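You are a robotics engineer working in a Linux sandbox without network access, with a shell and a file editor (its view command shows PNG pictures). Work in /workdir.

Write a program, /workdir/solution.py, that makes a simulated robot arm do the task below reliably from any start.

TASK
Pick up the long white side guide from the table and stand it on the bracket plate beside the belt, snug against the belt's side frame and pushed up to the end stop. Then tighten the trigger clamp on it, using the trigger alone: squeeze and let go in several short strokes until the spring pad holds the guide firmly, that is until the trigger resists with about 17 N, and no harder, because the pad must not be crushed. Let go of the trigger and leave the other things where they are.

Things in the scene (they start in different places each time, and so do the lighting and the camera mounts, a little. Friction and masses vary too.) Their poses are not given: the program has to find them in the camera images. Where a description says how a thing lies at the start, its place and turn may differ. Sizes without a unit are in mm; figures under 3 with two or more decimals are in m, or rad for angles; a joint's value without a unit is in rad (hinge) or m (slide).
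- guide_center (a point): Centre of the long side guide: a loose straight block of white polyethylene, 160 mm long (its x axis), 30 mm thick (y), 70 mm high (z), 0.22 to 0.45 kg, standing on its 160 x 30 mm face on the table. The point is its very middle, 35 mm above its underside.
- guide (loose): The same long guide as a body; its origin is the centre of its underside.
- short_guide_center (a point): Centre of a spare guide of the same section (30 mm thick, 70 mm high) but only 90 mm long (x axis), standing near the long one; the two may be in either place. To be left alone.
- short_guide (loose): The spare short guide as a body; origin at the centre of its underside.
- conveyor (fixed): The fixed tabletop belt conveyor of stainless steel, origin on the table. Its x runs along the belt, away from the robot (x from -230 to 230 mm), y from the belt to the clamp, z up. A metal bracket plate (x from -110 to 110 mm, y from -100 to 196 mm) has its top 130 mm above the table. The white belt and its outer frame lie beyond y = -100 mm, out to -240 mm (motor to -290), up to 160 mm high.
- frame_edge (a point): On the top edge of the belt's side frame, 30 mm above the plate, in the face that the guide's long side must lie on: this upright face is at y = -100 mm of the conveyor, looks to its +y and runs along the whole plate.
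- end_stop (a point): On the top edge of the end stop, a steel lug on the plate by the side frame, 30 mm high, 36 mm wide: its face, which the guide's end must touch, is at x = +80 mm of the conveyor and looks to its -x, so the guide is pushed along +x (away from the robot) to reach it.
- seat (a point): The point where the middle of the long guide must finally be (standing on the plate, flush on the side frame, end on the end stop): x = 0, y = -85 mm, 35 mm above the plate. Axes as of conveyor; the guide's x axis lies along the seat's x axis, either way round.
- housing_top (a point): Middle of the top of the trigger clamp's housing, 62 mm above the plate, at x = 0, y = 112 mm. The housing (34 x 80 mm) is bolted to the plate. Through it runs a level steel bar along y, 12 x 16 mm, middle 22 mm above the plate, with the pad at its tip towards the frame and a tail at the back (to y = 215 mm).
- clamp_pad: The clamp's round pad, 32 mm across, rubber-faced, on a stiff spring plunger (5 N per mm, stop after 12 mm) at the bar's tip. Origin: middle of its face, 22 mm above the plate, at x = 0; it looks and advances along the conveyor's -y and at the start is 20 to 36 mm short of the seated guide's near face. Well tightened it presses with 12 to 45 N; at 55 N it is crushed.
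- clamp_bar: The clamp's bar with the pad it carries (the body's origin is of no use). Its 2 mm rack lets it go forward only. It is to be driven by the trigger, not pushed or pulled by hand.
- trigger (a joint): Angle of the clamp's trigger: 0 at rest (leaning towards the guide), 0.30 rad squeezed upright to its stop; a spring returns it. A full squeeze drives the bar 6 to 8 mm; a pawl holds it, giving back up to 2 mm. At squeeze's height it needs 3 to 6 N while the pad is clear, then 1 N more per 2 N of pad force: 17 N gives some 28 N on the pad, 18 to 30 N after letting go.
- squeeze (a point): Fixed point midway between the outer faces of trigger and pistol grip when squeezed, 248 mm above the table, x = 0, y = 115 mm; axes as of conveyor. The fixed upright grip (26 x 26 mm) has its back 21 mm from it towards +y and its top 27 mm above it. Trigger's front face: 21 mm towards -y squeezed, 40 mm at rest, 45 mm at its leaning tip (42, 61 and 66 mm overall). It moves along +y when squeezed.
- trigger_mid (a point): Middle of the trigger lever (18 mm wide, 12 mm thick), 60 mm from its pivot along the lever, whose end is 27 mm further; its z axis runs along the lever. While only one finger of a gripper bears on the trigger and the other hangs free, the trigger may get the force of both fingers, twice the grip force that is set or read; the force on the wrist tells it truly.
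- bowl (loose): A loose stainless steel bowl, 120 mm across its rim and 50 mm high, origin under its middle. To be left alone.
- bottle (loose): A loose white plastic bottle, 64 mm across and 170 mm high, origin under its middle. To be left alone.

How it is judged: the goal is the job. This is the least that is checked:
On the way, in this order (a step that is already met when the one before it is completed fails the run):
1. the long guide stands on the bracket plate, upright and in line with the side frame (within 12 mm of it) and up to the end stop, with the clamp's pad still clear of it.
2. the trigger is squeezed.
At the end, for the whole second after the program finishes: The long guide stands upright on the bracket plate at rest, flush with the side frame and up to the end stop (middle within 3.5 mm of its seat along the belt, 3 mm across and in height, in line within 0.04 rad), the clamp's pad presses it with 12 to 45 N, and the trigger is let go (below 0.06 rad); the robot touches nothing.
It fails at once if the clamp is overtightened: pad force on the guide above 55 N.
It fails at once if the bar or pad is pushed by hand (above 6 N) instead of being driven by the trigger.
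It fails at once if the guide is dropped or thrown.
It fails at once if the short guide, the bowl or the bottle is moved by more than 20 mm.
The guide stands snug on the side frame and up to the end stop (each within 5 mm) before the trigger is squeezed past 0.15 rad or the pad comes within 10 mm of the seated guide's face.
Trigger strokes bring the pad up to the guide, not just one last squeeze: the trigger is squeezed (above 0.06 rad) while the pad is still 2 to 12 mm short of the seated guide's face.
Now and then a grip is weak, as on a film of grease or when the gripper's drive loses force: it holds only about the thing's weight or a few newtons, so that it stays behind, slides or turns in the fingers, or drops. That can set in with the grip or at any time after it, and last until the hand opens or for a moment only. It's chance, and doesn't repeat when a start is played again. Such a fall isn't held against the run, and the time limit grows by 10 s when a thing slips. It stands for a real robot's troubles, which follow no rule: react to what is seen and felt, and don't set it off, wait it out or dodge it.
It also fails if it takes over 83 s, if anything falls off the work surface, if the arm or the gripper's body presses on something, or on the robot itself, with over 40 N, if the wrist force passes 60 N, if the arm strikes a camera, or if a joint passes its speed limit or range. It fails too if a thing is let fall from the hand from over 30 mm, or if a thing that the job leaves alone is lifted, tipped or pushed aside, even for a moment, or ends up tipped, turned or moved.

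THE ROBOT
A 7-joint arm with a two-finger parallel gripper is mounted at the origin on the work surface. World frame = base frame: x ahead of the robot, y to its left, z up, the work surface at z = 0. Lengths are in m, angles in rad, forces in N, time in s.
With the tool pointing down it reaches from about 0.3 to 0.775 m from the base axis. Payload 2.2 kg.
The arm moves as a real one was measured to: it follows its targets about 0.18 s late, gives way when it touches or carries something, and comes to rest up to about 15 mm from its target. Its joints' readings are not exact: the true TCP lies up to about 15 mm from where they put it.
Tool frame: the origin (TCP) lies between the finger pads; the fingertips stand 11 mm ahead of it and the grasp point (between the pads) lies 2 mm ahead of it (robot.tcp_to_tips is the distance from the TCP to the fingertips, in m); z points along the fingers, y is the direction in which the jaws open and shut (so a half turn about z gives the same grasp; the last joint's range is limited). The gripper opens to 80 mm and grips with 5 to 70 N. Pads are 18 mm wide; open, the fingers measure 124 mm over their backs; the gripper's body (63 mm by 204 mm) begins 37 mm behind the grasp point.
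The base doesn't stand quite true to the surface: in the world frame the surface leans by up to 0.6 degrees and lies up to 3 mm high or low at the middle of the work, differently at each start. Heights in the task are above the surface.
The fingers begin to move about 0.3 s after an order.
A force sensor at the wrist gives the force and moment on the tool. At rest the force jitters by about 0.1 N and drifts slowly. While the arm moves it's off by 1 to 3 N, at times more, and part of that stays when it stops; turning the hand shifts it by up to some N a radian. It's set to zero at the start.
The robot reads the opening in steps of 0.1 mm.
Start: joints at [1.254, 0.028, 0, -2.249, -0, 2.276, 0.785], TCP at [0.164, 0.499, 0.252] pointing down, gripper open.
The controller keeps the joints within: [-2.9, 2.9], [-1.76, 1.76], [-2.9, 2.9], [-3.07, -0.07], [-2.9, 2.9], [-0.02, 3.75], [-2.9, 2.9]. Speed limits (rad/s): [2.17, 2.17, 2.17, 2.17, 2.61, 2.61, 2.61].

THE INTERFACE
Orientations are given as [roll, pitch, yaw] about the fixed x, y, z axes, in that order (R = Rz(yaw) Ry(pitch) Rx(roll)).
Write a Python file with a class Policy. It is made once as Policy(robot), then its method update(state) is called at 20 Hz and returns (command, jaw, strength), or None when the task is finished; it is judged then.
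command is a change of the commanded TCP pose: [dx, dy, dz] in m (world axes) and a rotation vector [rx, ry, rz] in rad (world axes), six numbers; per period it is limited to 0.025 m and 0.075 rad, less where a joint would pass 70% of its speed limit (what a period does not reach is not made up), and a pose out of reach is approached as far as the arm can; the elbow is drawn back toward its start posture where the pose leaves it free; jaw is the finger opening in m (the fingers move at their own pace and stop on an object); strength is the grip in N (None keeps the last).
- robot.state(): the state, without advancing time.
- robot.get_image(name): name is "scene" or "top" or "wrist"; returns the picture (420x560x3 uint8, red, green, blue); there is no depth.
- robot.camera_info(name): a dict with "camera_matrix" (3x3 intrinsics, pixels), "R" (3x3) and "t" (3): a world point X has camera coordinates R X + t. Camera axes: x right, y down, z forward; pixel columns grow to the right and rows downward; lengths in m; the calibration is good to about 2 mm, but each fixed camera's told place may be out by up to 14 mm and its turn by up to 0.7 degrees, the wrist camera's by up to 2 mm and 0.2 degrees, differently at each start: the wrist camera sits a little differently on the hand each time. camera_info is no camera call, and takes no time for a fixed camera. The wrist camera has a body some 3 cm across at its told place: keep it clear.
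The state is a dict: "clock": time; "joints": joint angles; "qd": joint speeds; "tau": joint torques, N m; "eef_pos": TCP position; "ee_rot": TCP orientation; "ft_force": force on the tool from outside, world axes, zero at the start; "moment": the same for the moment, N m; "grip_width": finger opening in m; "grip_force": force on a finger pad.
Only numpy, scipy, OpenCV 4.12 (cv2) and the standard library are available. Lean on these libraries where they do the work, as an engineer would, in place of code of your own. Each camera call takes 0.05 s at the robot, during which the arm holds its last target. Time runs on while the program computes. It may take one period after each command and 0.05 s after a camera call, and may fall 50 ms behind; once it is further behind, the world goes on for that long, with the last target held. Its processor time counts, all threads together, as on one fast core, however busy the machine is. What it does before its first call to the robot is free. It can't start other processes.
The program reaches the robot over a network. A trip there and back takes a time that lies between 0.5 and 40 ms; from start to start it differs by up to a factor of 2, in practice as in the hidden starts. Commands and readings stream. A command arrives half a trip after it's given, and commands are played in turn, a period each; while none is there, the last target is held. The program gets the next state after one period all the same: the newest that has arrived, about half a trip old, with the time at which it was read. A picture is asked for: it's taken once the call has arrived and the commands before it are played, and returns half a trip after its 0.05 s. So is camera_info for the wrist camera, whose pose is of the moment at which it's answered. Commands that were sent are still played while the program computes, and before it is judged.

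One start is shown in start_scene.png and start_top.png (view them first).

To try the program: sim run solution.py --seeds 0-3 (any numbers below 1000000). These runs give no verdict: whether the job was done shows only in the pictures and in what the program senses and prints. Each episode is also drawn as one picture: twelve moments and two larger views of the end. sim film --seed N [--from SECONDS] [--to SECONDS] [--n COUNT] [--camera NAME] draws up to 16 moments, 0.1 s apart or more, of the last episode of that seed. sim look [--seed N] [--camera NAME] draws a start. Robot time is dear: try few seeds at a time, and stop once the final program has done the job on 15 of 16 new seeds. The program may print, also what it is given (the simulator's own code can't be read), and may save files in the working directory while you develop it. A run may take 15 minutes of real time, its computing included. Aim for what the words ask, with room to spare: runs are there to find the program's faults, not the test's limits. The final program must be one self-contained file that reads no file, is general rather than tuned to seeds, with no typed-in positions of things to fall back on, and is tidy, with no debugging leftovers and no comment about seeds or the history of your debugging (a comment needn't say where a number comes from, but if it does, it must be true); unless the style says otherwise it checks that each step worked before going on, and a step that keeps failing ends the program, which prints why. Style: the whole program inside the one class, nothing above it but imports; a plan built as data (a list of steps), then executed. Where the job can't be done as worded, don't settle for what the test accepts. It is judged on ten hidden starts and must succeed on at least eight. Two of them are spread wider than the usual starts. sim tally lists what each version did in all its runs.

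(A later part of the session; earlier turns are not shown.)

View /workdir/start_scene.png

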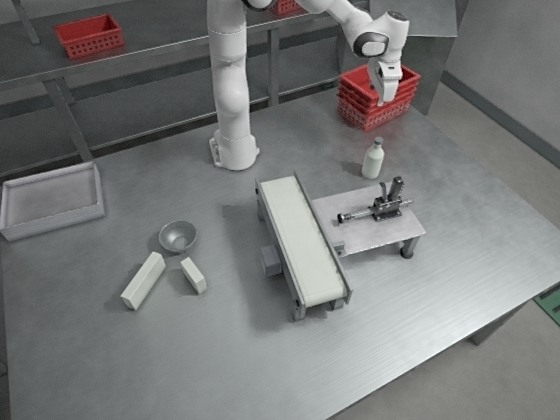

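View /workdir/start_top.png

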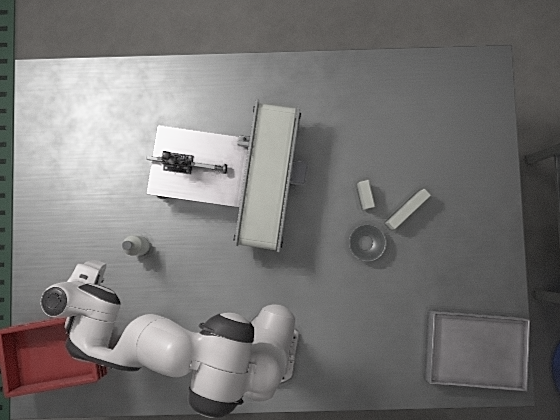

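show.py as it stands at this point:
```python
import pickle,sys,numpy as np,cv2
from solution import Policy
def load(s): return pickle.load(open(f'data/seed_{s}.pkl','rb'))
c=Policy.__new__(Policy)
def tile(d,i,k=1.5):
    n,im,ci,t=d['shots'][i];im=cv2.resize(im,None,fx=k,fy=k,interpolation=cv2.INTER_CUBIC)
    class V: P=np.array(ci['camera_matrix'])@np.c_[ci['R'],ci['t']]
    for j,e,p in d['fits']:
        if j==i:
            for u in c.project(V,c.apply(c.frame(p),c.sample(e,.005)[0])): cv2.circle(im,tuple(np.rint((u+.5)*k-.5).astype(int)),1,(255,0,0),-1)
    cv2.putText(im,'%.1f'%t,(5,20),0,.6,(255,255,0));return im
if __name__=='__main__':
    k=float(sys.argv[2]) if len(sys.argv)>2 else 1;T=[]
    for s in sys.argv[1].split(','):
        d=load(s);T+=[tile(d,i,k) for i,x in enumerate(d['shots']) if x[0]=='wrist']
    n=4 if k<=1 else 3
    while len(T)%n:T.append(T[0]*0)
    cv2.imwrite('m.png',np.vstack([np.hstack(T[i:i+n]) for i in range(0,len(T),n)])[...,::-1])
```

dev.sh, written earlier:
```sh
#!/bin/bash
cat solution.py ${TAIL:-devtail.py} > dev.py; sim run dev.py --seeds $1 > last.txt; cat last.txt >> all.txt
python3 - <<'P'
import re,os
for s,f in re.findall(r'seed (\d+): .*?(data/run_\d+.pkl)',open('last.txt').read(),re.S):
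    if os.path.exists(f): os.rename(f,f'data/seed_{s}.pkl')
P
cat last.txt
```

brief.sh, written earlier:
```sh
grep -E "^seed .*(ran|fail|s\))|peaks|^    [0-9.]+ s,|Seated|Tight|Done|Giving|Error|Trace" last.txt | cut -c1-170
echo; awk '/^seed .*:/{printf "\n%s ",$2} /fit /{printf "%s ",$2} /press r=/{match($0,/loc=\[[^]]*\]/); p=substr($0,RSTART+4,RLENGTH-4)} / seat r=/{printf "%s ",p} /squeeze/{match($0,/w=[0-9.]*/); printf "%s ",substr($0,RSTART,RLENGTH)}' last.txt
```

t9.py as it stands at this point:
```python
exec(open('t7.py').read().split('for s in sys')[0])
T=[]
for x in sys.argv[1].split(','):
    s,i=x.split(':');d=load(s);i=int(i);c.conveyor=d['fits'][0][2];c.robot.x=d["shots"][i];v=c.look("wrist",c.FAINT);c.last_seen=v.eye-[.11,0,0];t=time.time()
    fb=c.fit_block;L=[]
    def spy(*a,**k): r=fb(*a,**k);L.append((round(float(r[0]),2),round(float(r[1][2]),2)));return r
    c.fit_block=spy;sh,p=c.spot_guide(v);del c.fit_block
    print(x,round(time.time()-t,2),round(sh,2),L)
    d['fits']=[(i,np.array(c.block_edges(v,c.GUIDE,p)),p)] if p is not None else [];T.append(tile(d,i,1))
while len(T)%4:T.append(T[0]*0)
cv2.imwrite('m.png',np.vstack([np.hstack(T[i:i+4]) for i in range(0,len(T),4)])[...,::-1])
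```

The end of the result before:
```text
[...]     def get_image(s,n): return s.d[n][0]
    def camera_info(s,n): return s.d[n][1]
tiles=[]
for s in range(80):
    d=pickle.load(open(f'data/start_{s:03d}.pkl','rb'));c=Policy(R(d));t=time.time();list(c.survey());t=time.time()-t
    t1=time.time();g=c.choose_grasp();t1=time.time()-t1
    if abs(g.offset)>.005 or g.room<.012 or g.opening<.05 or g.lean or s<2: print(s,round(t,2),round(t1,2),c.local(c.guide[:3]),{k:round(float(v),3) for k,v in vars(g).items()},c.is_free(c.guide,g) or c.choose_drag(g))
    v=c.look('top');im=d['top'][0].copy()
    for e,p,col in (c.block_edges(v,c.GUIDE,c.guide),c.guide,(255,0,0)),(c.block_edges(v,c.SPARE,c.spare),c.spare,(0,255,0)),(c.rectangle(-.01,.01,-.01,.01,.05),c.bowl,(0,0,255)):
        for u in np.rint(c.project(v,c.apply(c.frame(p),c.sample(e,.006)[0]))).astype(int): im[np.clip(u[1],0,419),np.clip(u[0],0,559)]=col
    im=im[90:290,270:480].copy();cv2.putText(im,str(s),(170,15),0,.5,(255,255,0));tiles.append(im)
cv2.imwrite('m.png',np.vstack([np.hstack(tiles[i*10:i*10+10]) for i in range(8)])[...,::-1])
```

```bash
cd /workdir && mkdir -p old && cp data/seed_12[0-5].pkl old/; TAIL=droptail.py ./dev.sh 120,122,123,125 >/dev/null; bash brief.sh; grep -E "injected" last.txt
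```

```text
seed 120: ran (23.07 s, 4.17 s of it while the program computed)
  peaks (forces smoothed over 0.04 s; joint_speed as a share of its limit): {'wrist_N': 4.81, 'joint_speed': 0.32}
    15.2 s, carry: the guide slipped out of the hand
    18.5 s, make_room: there is no room to drag the guide into the open
    19.9 s, make_room: there is no room to drag the guide into the open
    21.1 s, make_room: there is no room to drag the guide into the open
    Giving up: make_room keeps failing.
seed 122: ran (50.18 s, 3.83 s of it while the program computed)
  peaks (forces smoothed over 0.04 s; joint_speed as a share of its limit): {'wrist_N': 17.63, 'joint_speed': 0.45}
    15.2 s, carry: the guide slipped out of the hand
    26.3 s, grasp: the fingers did not close on the guide
    38.3 s, grasp: the fingers did not close on the guide
    48.9 s, grasp: the fingers did not close on the guide
    Giving up: grasp keeps failing.
seed 123: ran (37.29 s, 2.37 s of it while the program computed)
  peaks (forces smoothed over 0.04 s; joint_speed as a share of its limit): {'wrist_N': 8.43, 'joint_speed': 0.37}
    15.8 s, carry: the guide slipped out of the hand
    24.2 s, grasp: the hand met something on the way down
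    30.2 s, grasp: the hand met something on the way down
    36.0 s, grasp: the hand met something on the way down
    Giving up: grasp keeps failing.
seed 125: ran (63.53 s, 2.95 s of it while the program computed)
  peaks (forces smoothed over 0.04 s; joint_speed as a share of its limit): {'wrist_N': 11.54, 'joint_speed': 0.56}
    15.9 s, carry: the guide slipped out of the hand
    17.4 s, find_lost_guide: no upright guide is to be seen (one that has toppled cannot be stood up by this program)
    Seated: the guide is -2.3 mm along, 1.5 mm across and -0.016 rad from its seat.
    Tight: the trigger stands against 17.6 N on stroke 7.
    Done at 62.1 s.


120: 0.93 0.92 0.98 0.96 0.62 0.55 0.93 0.96 0.93 
122: 0.91 1.00 0.84 0.65 0.48 0.56 0.66 0.68 0.68 0.64 0.50 0.67 0.44 0.61 0.68 0.62 0.77 0.56 
123: 0.91 1.00 0.24 0.17 0.18 0.63 0.48 0.38 0.00 0.00 0.00 0.54 0.56 0.55 
125: 0.96 1.00 0.63 0.20 0.43 0.42 0.23 0.47 0.18 0.92 0.66 0.16 0.34 0.21 0.23 0.96 [ -7.2 -80.5 182.2] 0.98 0.81 0.97 w=41.6 w=46.8 
120 
122 
123 
125         14.6 s, injected drop at [ -34. -573.  251.]
        14.5 s, injected drop at [ -49. -609.  192.]
        15.2 s, injected drop at [  -7. -163.  256.]
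        15.3 s, injected drop at [  -3. -442.  256.]
```

```bash
cd /workdir && cat last.txt | cut -c1-180 | head -120; ls pics | tail -20; python3 show.py 120,122,123 0.75
```

View /workdir/m.png

```text
seed 120: ran (23.07 s, 4.17 s of it while the program computed)
  peaks (forces smoothed over 0.04 s; joint_speed as a share of its limit): {'wrist_N': 4.81, 'joint_speed': 0.32}
  printed:
    data/run_1799226986535008.pkl
        fit 0.93 0.4832 0.1895 0.0033 0.1007 -0.0059 -0.0147
        0.0-  4.0 measure_conveyor r=None loc=[ 15.9  31.2 410.5] err=[-2.2  2.6 -1.2] F=[-0.2  0.2  0. ] w=80.1 g=0.0
        fit 0.92 0.4948 -0.4204 0.0052 2.5930 0.0006 -0.0010
        fit 0.98 0.5295 -0.3185 0.0051 3.0803 0.0038 0.0154
        4.0-  7.7 measure_guide r=None loc=[ -29.9 -599.7  226. ] err=[ 3.6  5.4 -0.9] F=[ 0.1 -0.4  0.3] w=80.1 g=0.0
        7.7- 13.0 grasp r=None loc=[ -49.4 -607.    51.8] err=[-0.6  1.2 -1.3] F=[-0.2  1.   0.5] w=29.7 g=59.7
        drop planned 1.5
        14.6 s, injected drop at [ -34. -573.  251.]
       13.0- 15.2 carry r=the guide slipped out of the hand loc=[ -22.4 -427.6  260.2] err=[ 16.3 -17.    0.3] F=[ 0.5 -1.7 -0.7] w=23.2 g=0.0
    15.2 s, carry: the guide slipped out of the hand
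        fit 0.96 0.5080 -0.1500 -0.0011 0.0815 0.0015 -0.0030
        fit 0.62 0.5552 -0.1449 -0.0080 0.0820 -0.0035 0.0011
        fit 0.55 0.4831 -0.1497 -0.0133 0.0885 -0.0004 0.0008
       15.2- 16.6 find_lost_guide r=None loc=[  20.6 -428.7  394.4] err=[ 1.1 -0.2 -2.9] F=[ 0.4 -0.6 -0.6] w=80.1 g=0.0
        fit 0.93 0.5131 -0.1462 0.0041 0.1023 -0.0070 -0.0023
       16.6- 18.5 measure_guide r=None loc=[  -1.9 -342.5  218.8] err=[ 1.6 -0.7 -4.8] F=[-0.  -0.5 -1.7] w=80.1 g=0.0
    18.5 s, make_room: there is no room to drag the guide into the open
        fit 0.96 0.5113 -0.1450 0.0029 0.0937 -0.0002 0.0014
       18.5- 19.9 measure_guide r=None loc=[   5.7 -336.5  230.6] err=[3.3 1.7 1.8] F=[ 0.1 -0.4 -0.5] w=80.1 g=0.0
    19.9 s, make_room: there is no room to drag the guide into the open
        fit 0.93 0.5112 -0.1454 0.0034 0.1063 -0.0003 0.0023
       19.9- 21.1 measure_guide r=None loc=[   1.8 -338.5  228. ] err=[ 1.2 -1.5  0.4] F=[ 0.4 -0.6 -0.6] w=80.1 g=0.0
    21.1 s, make_room: there is no room to drag the guide into the open
    Giving up: make_room keeps failing.
seed 122: ran (50.18 s, 3.83 s of it while the program computed)
  peaks (forces smoothed over 0.04 s; joint_speed as a share of its limit): {'wrist_N': 17.63, 'joint_speed': 0.45}
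  printed:
    data/run_1799226986495737.pkl
        fit 0.91 0.6408 0.1801 0.0087 -0.1689 -0.0026 -0.0267
        0.0-  4.5 measure_conveyor r=None loc=[  2.6  44.2 405.3] err=[-1.3  3.8 -1.2] F=[-0.3 -0.1 -0.1] w=80.1 g=0.0
        fit 1.00 0.4817 -0.4080 0.0085 0.4315 -0.0008 -0.0008
        fit 0.84 0.4650 -0.3157 0.0084 3.0832 0.0058 0.0263
        4.5-  8.4 measure_guide r=None loc=[ -42.3 -595.   231.7] err=[3.9 5.1 2.1] F=[-0.3  0.   0. ] w=80.1 g=0.0
        8.4- 13.6 grasp r=None loc=[ -57.3 -605.6   53.4] err=[-0.6  1.  -0.3] F=[-0.6  0.3  1.2] w=29.7 g=59.5
        drop planned 0.9
        14.5 s, injected drop at [ -49. -609.  192.]
       13.6- 15.2 carry r=the guide slipped out of the hand loc=[ -37.6 -567.6  258.9] err=[  8.2 -14.7  -2.2] F=[ 1.  -1.5 -0.8] w=23.2 g=0.0
    15.2 s, carry: the guide slipped out of the hand
        fit 0.65 0.4140 -0.3761 -0.0017 3.0162 0.0002 0.0060
        fit 0.48 0.4339 -0.3782 0.0119 3.0160 0.0000 -0.0015
        fit 0.56 0.4448 -0.3066 0.0026 2.9914 -0.0059 -0.0021
       15.2- 16.6 find_lost_guide r=None loc=[   6.7 -569.7  394.5] err=[ 0.4 -1.8 -4. ] F=[ 1.1 -0.7 -1.2] w=80.1 g=0.0
        fit 0.66 0.4058 -0.3705 -0.0093 3.0257 0.0003 -0.0002
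        fit 0.68 0.4649 -0.2983 -0.0093 3.0094 0.0054 0.0263
       16.6- 19.2 measure_guide r=None loc=[-119.1 -586.8  222.1] err=[ 2.4 -0.3  0.8] F=[ 1.  -0.5 -0.9] w=80.1 g=0.0
       19.2- 26.3 grasp r=the fingers did not close on the guide loc=[-159.7 -574.9   53.9] err=[  1.4   8.6 -34.9] F=[ 0.5 -0.3 -0.6] w=50.0 g=0.0
    26.3 s, grasp: the fingers did not close on the guide
        fit 0.68 0.4073 -0.3476 0.0066 2.8796 0.0005 -0.0003
        fit 0.64 0.4348 -0.2804 0.0104 2.8603 -0.0014 -0.0004
        fit 0.50 0.5027 -0.2950 -0.0060 2.8764 -0.0119 0.0009
       26.3- 29.1 find_lost_guide r=None loc=[ -90.9 -578.1  391.4] err=[-1.3  5.5 -9.7] F=[ 0.3  0.  -0.1] w=80.1 g=0.0
        fit 0.67 0.4190 -0.3458 0.0050 2.8882 0.0007 0.0001
        fit 0.44 0.4652 -0.3085 0.0051 3.0603 0.0056 0.0263
       29.1- 30.9 measure_guide r=None loc=[-130.4 -559.8  217.8] err=[  2.2   0.1 -12.2] F=[-0.1  0.5 -0.5] w=80.1 g=0.0
       30.9- 38.3 grasp r=the fingers did not close on the guide loc=[-159.1 -554.4   80.8] err=[  1.6  -1.7 -22.4] F=[-0.3 -1.1 -0.7] w=50.0 g=0.0
    38.3 s, grasp: the fingers did not close on the guide
        fit 0.61 0.4080 -0.3453 0.0101 2.8804 0.0005 -0.0004
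        fit 0.68 0.4410 -0.2795 -0.0058 2.8898 -0.0099 -0.0008
        fit 0.62 0.4570 -0.2836 -0.0058 2.8854 -0.0085 -0.0009
       38.3- 40.4 find_lost_guide r=None loc=[ -78.1 -555.3  395.6] err=[ 1.7  1.  -5.2] F=[ 0.4  0.  -0.1] w=80.1 g=0.0
        fit 0.77 0.4408 -0.2774 0.0126 2.8923 0.0021 0.0008
        fit 0.56 0.4767 -0.2855 0.0125 2.9307 0.0055 0.0263
       40.4- 42.2 measure_guide r=None loc=[-109.7 -490.   210.5] err=[ 1.1 -2.1 -6.8] F=[ 0.4  0.9 -0.7] w=80.1 g=0.0
       42.2- 48.9 grasp r=the fingers did not close on the guide loc=[-149.8 -482.8   88. ] err=[  0.8  -1.  -22.6] F=[-1.   0.4 -0.2] w=50.0 g=0.0
    48.9 s, grasp: the fingers did not close on the guide
    Giving up: grasp keeps failing.
seed 123: ran (37.29 s, 2.37 s of it while the program computed)
  peaks (forces smoothed over 0.04 s; joint_speed as a share of its limit): {'wrist_N': 8.43, 'joint_speed': 0.37}
  printed:
    data/run_1799226986368671.pkl
        fit 0.91 0.5910 0.1860 0.0132 -0.1798 0.0033 -0.0169
        0.0-  4.4 measure_conveyor r=None loc=[ 22.6  72.  400.1] err=[-1.4  3.4 -1.2] F=[ 0.1 -0.2 -0.4] w=80.1 g=0.0
        fit 1.00 0.5231 -0.2933 0.0076 2.8456 0.0004 0.0023
        4.4-  7.9 measure_guide r=None loc=[  40.  -471.9  233.2] err=[2.4 5.4 2.3] F=[ 0.3  0.2 -0.4] w=80.1 g=0.0
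        7.9- 12.7 grasp r=None loc=[  18.5 -482.7   48.3] err=[-0.9  0.9 -1.4] F=[-0.3  0.3  0.1] w=29.6 g=59.9
        drop planned 2.5
        15.2 s, injected drop at [  -7. -163.  256.]
       12.7- 15.8 carry r=the guide slipped out of the hand loc=[-24.6 -73.4 261.5] err=[-3.1 -1.1  1.6] F=[ 0.9  0.7 -0.1] w=24.0 g=0.0
    15.8 s, carry: the guide slipped out of the hand
        fit 0.24 0.3676 0.1878 0.0028 1.8601 -0.0004 0.0000
        fit 0.17 0.4009 0.2465 0.0151 0.8075 -0.0003 0.0001
        fit 0.18 0.3872 0.2316 0.0147 0.9181 -0.0002 -0.0001
        fit 0.63 0.5572 0.1264 0.1432 2.9644 -0.0035 0.0170
        fit 0.48 0.5519 0.1273 0.1432 2.9636 -0.0035 0.0169
        fit 0.38 0.5952 0.0942 0.1432 2.8817 -0.0060 0.0162
        fit 0.00 -15.1907 3.1677 0.1602 2.9690 -0.0035 0.0169
        fit 0.00 1.5559 -0.1210 0.1602 2.9602 -0.0035 0.0169
        fit 0.00 -94.3146 19.0050 0.1602 3.4976 -0.0035 0.0169
       15.8- 17.8 find_lost_guide r=None loc=[ 21.3 -73.4 399.6] err=[ 3.4 -1.1 -0.4] F=[ 0.5 -0.3 -0.3] w=80.1 g=0.0
        fit 0.54 0.5574 0.1289 0.1432 2.9673 -0.0033 0.0169
       17.8- 19.8 measure_guide r=None loc=[ -9.1 -66.2 361.8] err=[ 3.8 -3.5  1.4] F=[ 0.7 -0.7 -0.1] w=80.1 g=0.0
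       19.8- 24.2 grasp r=the hand met something on the way down loc=[-35.1 -62.  293.1] err=[  4.5  -1.5 -13. ] F=[0.7 0.5 1. ] w=50.0 g=0.0
    24.2 s, grasp: the hand met something on the way down
        fit 0.56 0.5578 0.1291 0.1432 2.9693 -0.0032 0.0170
       24.2- 25.4 measure_guide r=None loc=[-13.4 -63.1 358.5] err=[-0.  -2.2 -2. ] F=[ 0.2 -0.3 -0.3] w=50.0 g=0.0
       25.4- 30.2 grasp r=the hand met something on the way down loc=[-38.9 -59.4 293.4] err=[  0.9   1.6 -14.3] F=[ 0.3 -0.1  0.8] w=50.0 g=0.0
    30.2 s, grasp: the hand met something on the way down
        fit 0.55 0.5515 0.1302 0.1431 2.9692 -0.0032 0.0169
       30.2- 31.4 measure_guide r=None loc=[-15.5 -62.2 358. ] err=[-2.3 -1.  -2.5] F=[-0.3 -0.2 -0. ] w=50.0 g=0.0
       31.4- 36.0 grasp r=the hand met something on the way down loc=[-33.6 -60.5 298.3] err=[  1.3   0.3 -13.6] F=[ 0.5 -0.5  0.2] w=50.0 g=0.0
    36.0 s, grasp: the hand met something on the way down
    Giving up: grasp keeps failing.
seed 125: ran (63.53 s, 2.95 s of it while the program computed)
  peaks (forces smoothed over 0.04 s; joint_speed as a share of its limit): {'wrist_N': 11.54, 'joint_speed': 0.56}
  printed:
    data/run_1799226986510803.pkl
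        fit 0.96 0.6072 0.1928 0.0102 -0.1832 0.0038 -0.0223
        0.0-  4.4 measure_conveyor r=None loc=[  7.3  51.3 403.4] err=[-1.4  3.1 -1.1] F=[ 0.  0. -0.] w=80.1 g=0.0
        fit 1.00 0.4811 -0.3906 0.0046 0.5854 -0.0004 -0.0012
        fit 0.63 0.4690 -0.2949 0.0046 0.2152 -0.0055 -0.0219
        4.4-  8.1 measure_guide r=None loc=[   2.7 -583.5  234.5] err=[3.5 5.2 2.3] F=[-0.3 -0.1 -0.1] w=80.1 g=0.0
        8.1- 13.2 grasp r=None loc=[ -17.2 -596.2   51.9] err=[-0.5  0.4  0.8] F=[-0.4  0.1  0.6] w=29.7 g=59.6
        drop planned 2.0
        15.3 s, injected drop at [  -3. -442.  256.]
       13.2- 15.9 carry r=the guide slipped out of the hand loc=[ -10.2 -264.5  260.5] err=[  5.9 -11.5  -2. ] F=[-0.1  0.6  0.2] w=24.0 g=0.0
    15.9 s, carry: the guide slipped out of the hand
film_92_1.png
film_92_12.png
film_92_18.png
film_92_2.png
film_96_0.png
film_96_11.png
film_96_60.png
film_96_73.png
look_1.png
look_10.png
look_11.png
look_2.png
look_3.png
look_4.png
look_5.png
look_6.png
look_7.png
look_8.png
look_9.png
part_0_60.png
```

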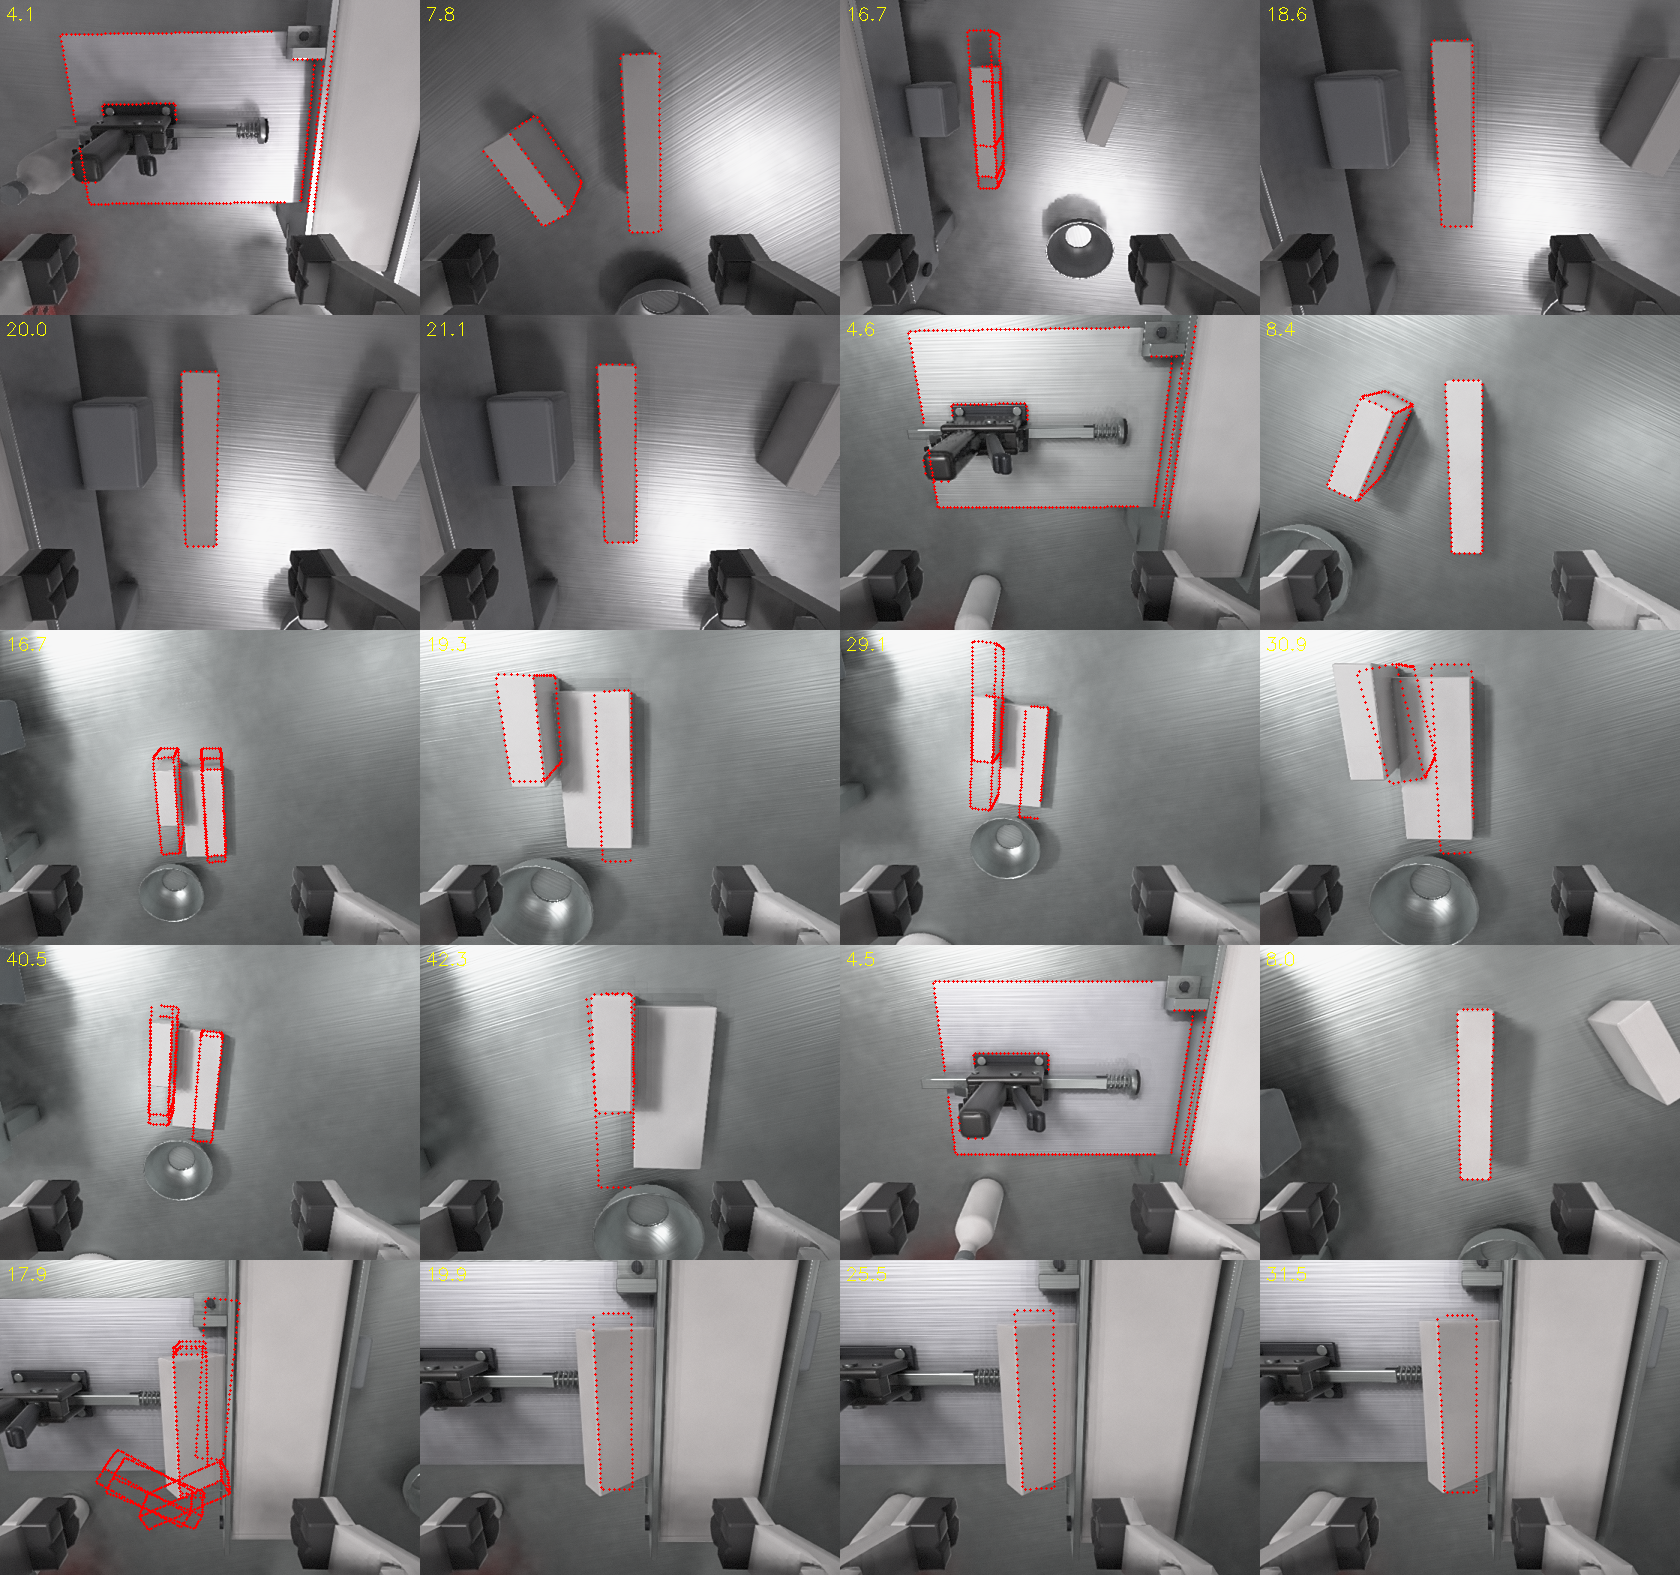

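```bash
cd /workdir && cat > t11.py <<'E'
exec(open('t7.py').read().split('for s in sys')[0])
import itertools
np.set_printoptions(precision=3)
d=load(120);c.conveyor=d['fits'][0][2]
from types import SimpleNamespace
class R2(R):
    pass
sv=Policy.__new__(Policy)
class RR:
    def get_image(s,n): return [x for x in d['shots'] if x[0]==n][0][1]
    def camera_info(s,n): return [x for x in d['shots'] if x[0]==n][0][2]
sv.robot=RR();list(sv.survey())
shift=(c.level(c.conveyor)-sv.conveyor[:4])*[1,1,1,0];c.bowl=sv.bowl+shift;c.spare=d['fits'][2][2][:4];c.guide=d['fits'][-1][2][:4]
print(c.local(c.guide[:3]),c.local(c.spare[:3]),c.local(c.bowl[:3]))
hold=c.choose_grasp();print(hold)
self=c
outline = self.footprint(self.guide, self.GUIDE) + [0, 0, 0.03]
hand = self.apply(self.frame(np.r_[self.hand_on(self.guide, hold), 0]), self.hand_shape(0.03))
for distance, angle in itertools.product(np.arange(0.03, 0.1, 0.02), np.array([0, 4, 1, -1, 3, -3, 2, -2]) * np.pi / 4):
    way = distance * np.array([np.cos(hold.yaw + angle), np.sin(hold.yaw + angle), 0])
    goal = self.guide + np.r_[way, 0]
    swept = lambda points: np.vstack([points + u * way for u in np.linspace(0.2, 1, 5)])
    print(np.array([distance,angle,self.gap_to_conveyor(self.footprint(goal, self.GUIDE)),self.room(swept(hand)),self.gap_to_loose(swept(outline)),self.is_free(goal, self.choose_grasp(goal))]))
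E
OMP_NUM_THREADS=1 python3 t11.py; OMP_NUM_THREADS=1 python3 t9.py 122:4,122:6,122:8,123:4,120:4,125:4,125:5| cut -c1-20; grep -B2 measure_guide all.txt | grep "fit " | awk '$5<0.05{print $2}' | sort | uniq -c | head -30
```

```text
[-0.006 -0.336 -0.002] [-0.005 -0.51  -0.001] [-0.225 -0.474  0.001]
namespace(cost=np.float64(0.24029749900113187), yaw=np.float64(0.10628725536086048), offset=np.float64(-0.022), lean=0.5, opening=0.062, room=np.float64(0.012349399343220905))
[0.03  0.    0.031 0.013 0.132 0.   ]
[0.03  3.142 0.031 0.013 0.106 0.   ]
[ 0.03   0.785  0.01  -0.004  0.133  0.   ]
[ 0.03  -0.785  0.053  0.007  0.116  0.   ]
[0.03  2.356 0.01  0.001 0.127 0.   ]
[ 0.03  -2.356  0.053  0.005  0.097  1.   ]
[ 0.03   1.571  0.001 -0.008  0.131  0.   ]
[ 0.03  -1.571  0.061  0.003  0.107  0.   ]
[0.05  0.    0.031 0.013 0.135 0.   ]
[0.05  3.142 0.032 0.013 0.093 0.   ]
[ 0.05   0.785 -0.004 -0.019  0.137  0.   ]
[ 0.05  -0.785  0.067  0.001  0.101  0.   ]
[ 0.05   2.356 -0.004 -0.013  0.127  0.   ]
[ 0.05  -2.356  0.067 -0.003  0.077  1.   ]
[ 0.05   1.571 -0.019 -0.026  0.134  0.   ]
[ 0.05  -1.571  0.081 -0.01   0.087  0.   ]
[0.07  0.    0.031 0.013 0.137 0.   ]
[0.07  3.142 0.032 0.013 0.082 0.   ]
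[ 0.07   0.785 -0.018 -0.026  0.141  0.   ]
[ 0.07  -0.785  0.081 -0.01   0.088  0.   ]
[ 0.07   2.356 -0.018 -0.026  0.127  0.   ]
[ 0.07  -2.356  0.081 -0.006  0.057  1.   ]
[ 0.07   1.571 -0.012 -0.03   0.137  0.   ]
[ 0.07  -1.571  0.101 -0.015  0.067  1.   ]
[0.09  0.    0.031 0.013 0.137 0.   ]
[0.09  3.142 0.033 0.014 0.073 0.   ]
[ 0.09   0.785 -0.018 -0.03   0.145  0.   ]
[ 0.09  -0.785  0.095 -0.015  0.077  1.   ]
[ 0.09   2.356 -0.019 -0.03   0.127  0.   ]
[ 0.09  -2.356  0.095 -0.006  0.038  1.   ]
[ 0.09   1.571 -0.022 -0.038  0.14   0.   ]
[ 0.09  -1.571  0.121 -0.015  0.047  1.   ]
122:4 0.98 0.83 [(0.
122:6 1.02 1.22 [(0.
122:8 1.02 1.01 [(0.
123:4 1.21 0.97 [(0.
120:4 1.01 1.77 [(0.
125:4 1.03 0.65 [(0.
125:5 1.09 1.62 [(0.
      1 0.44
      1 0.56
      1 0.63
      1 0.66
      1 0.67
      1 0.68
      1 0.71
      1 0.75
      4 0.77
      1 0.78
      2 0.79
      1 0.8
      1 0.81
      2 0.83
      2 0.84
      2 0.87
      2 0.89
      2 0.90
      4 0.92
      2 0.93
      4 0.95
      4 0.96
      3 0.98
      4 0.99
      3 1.0
     16 1.00
```

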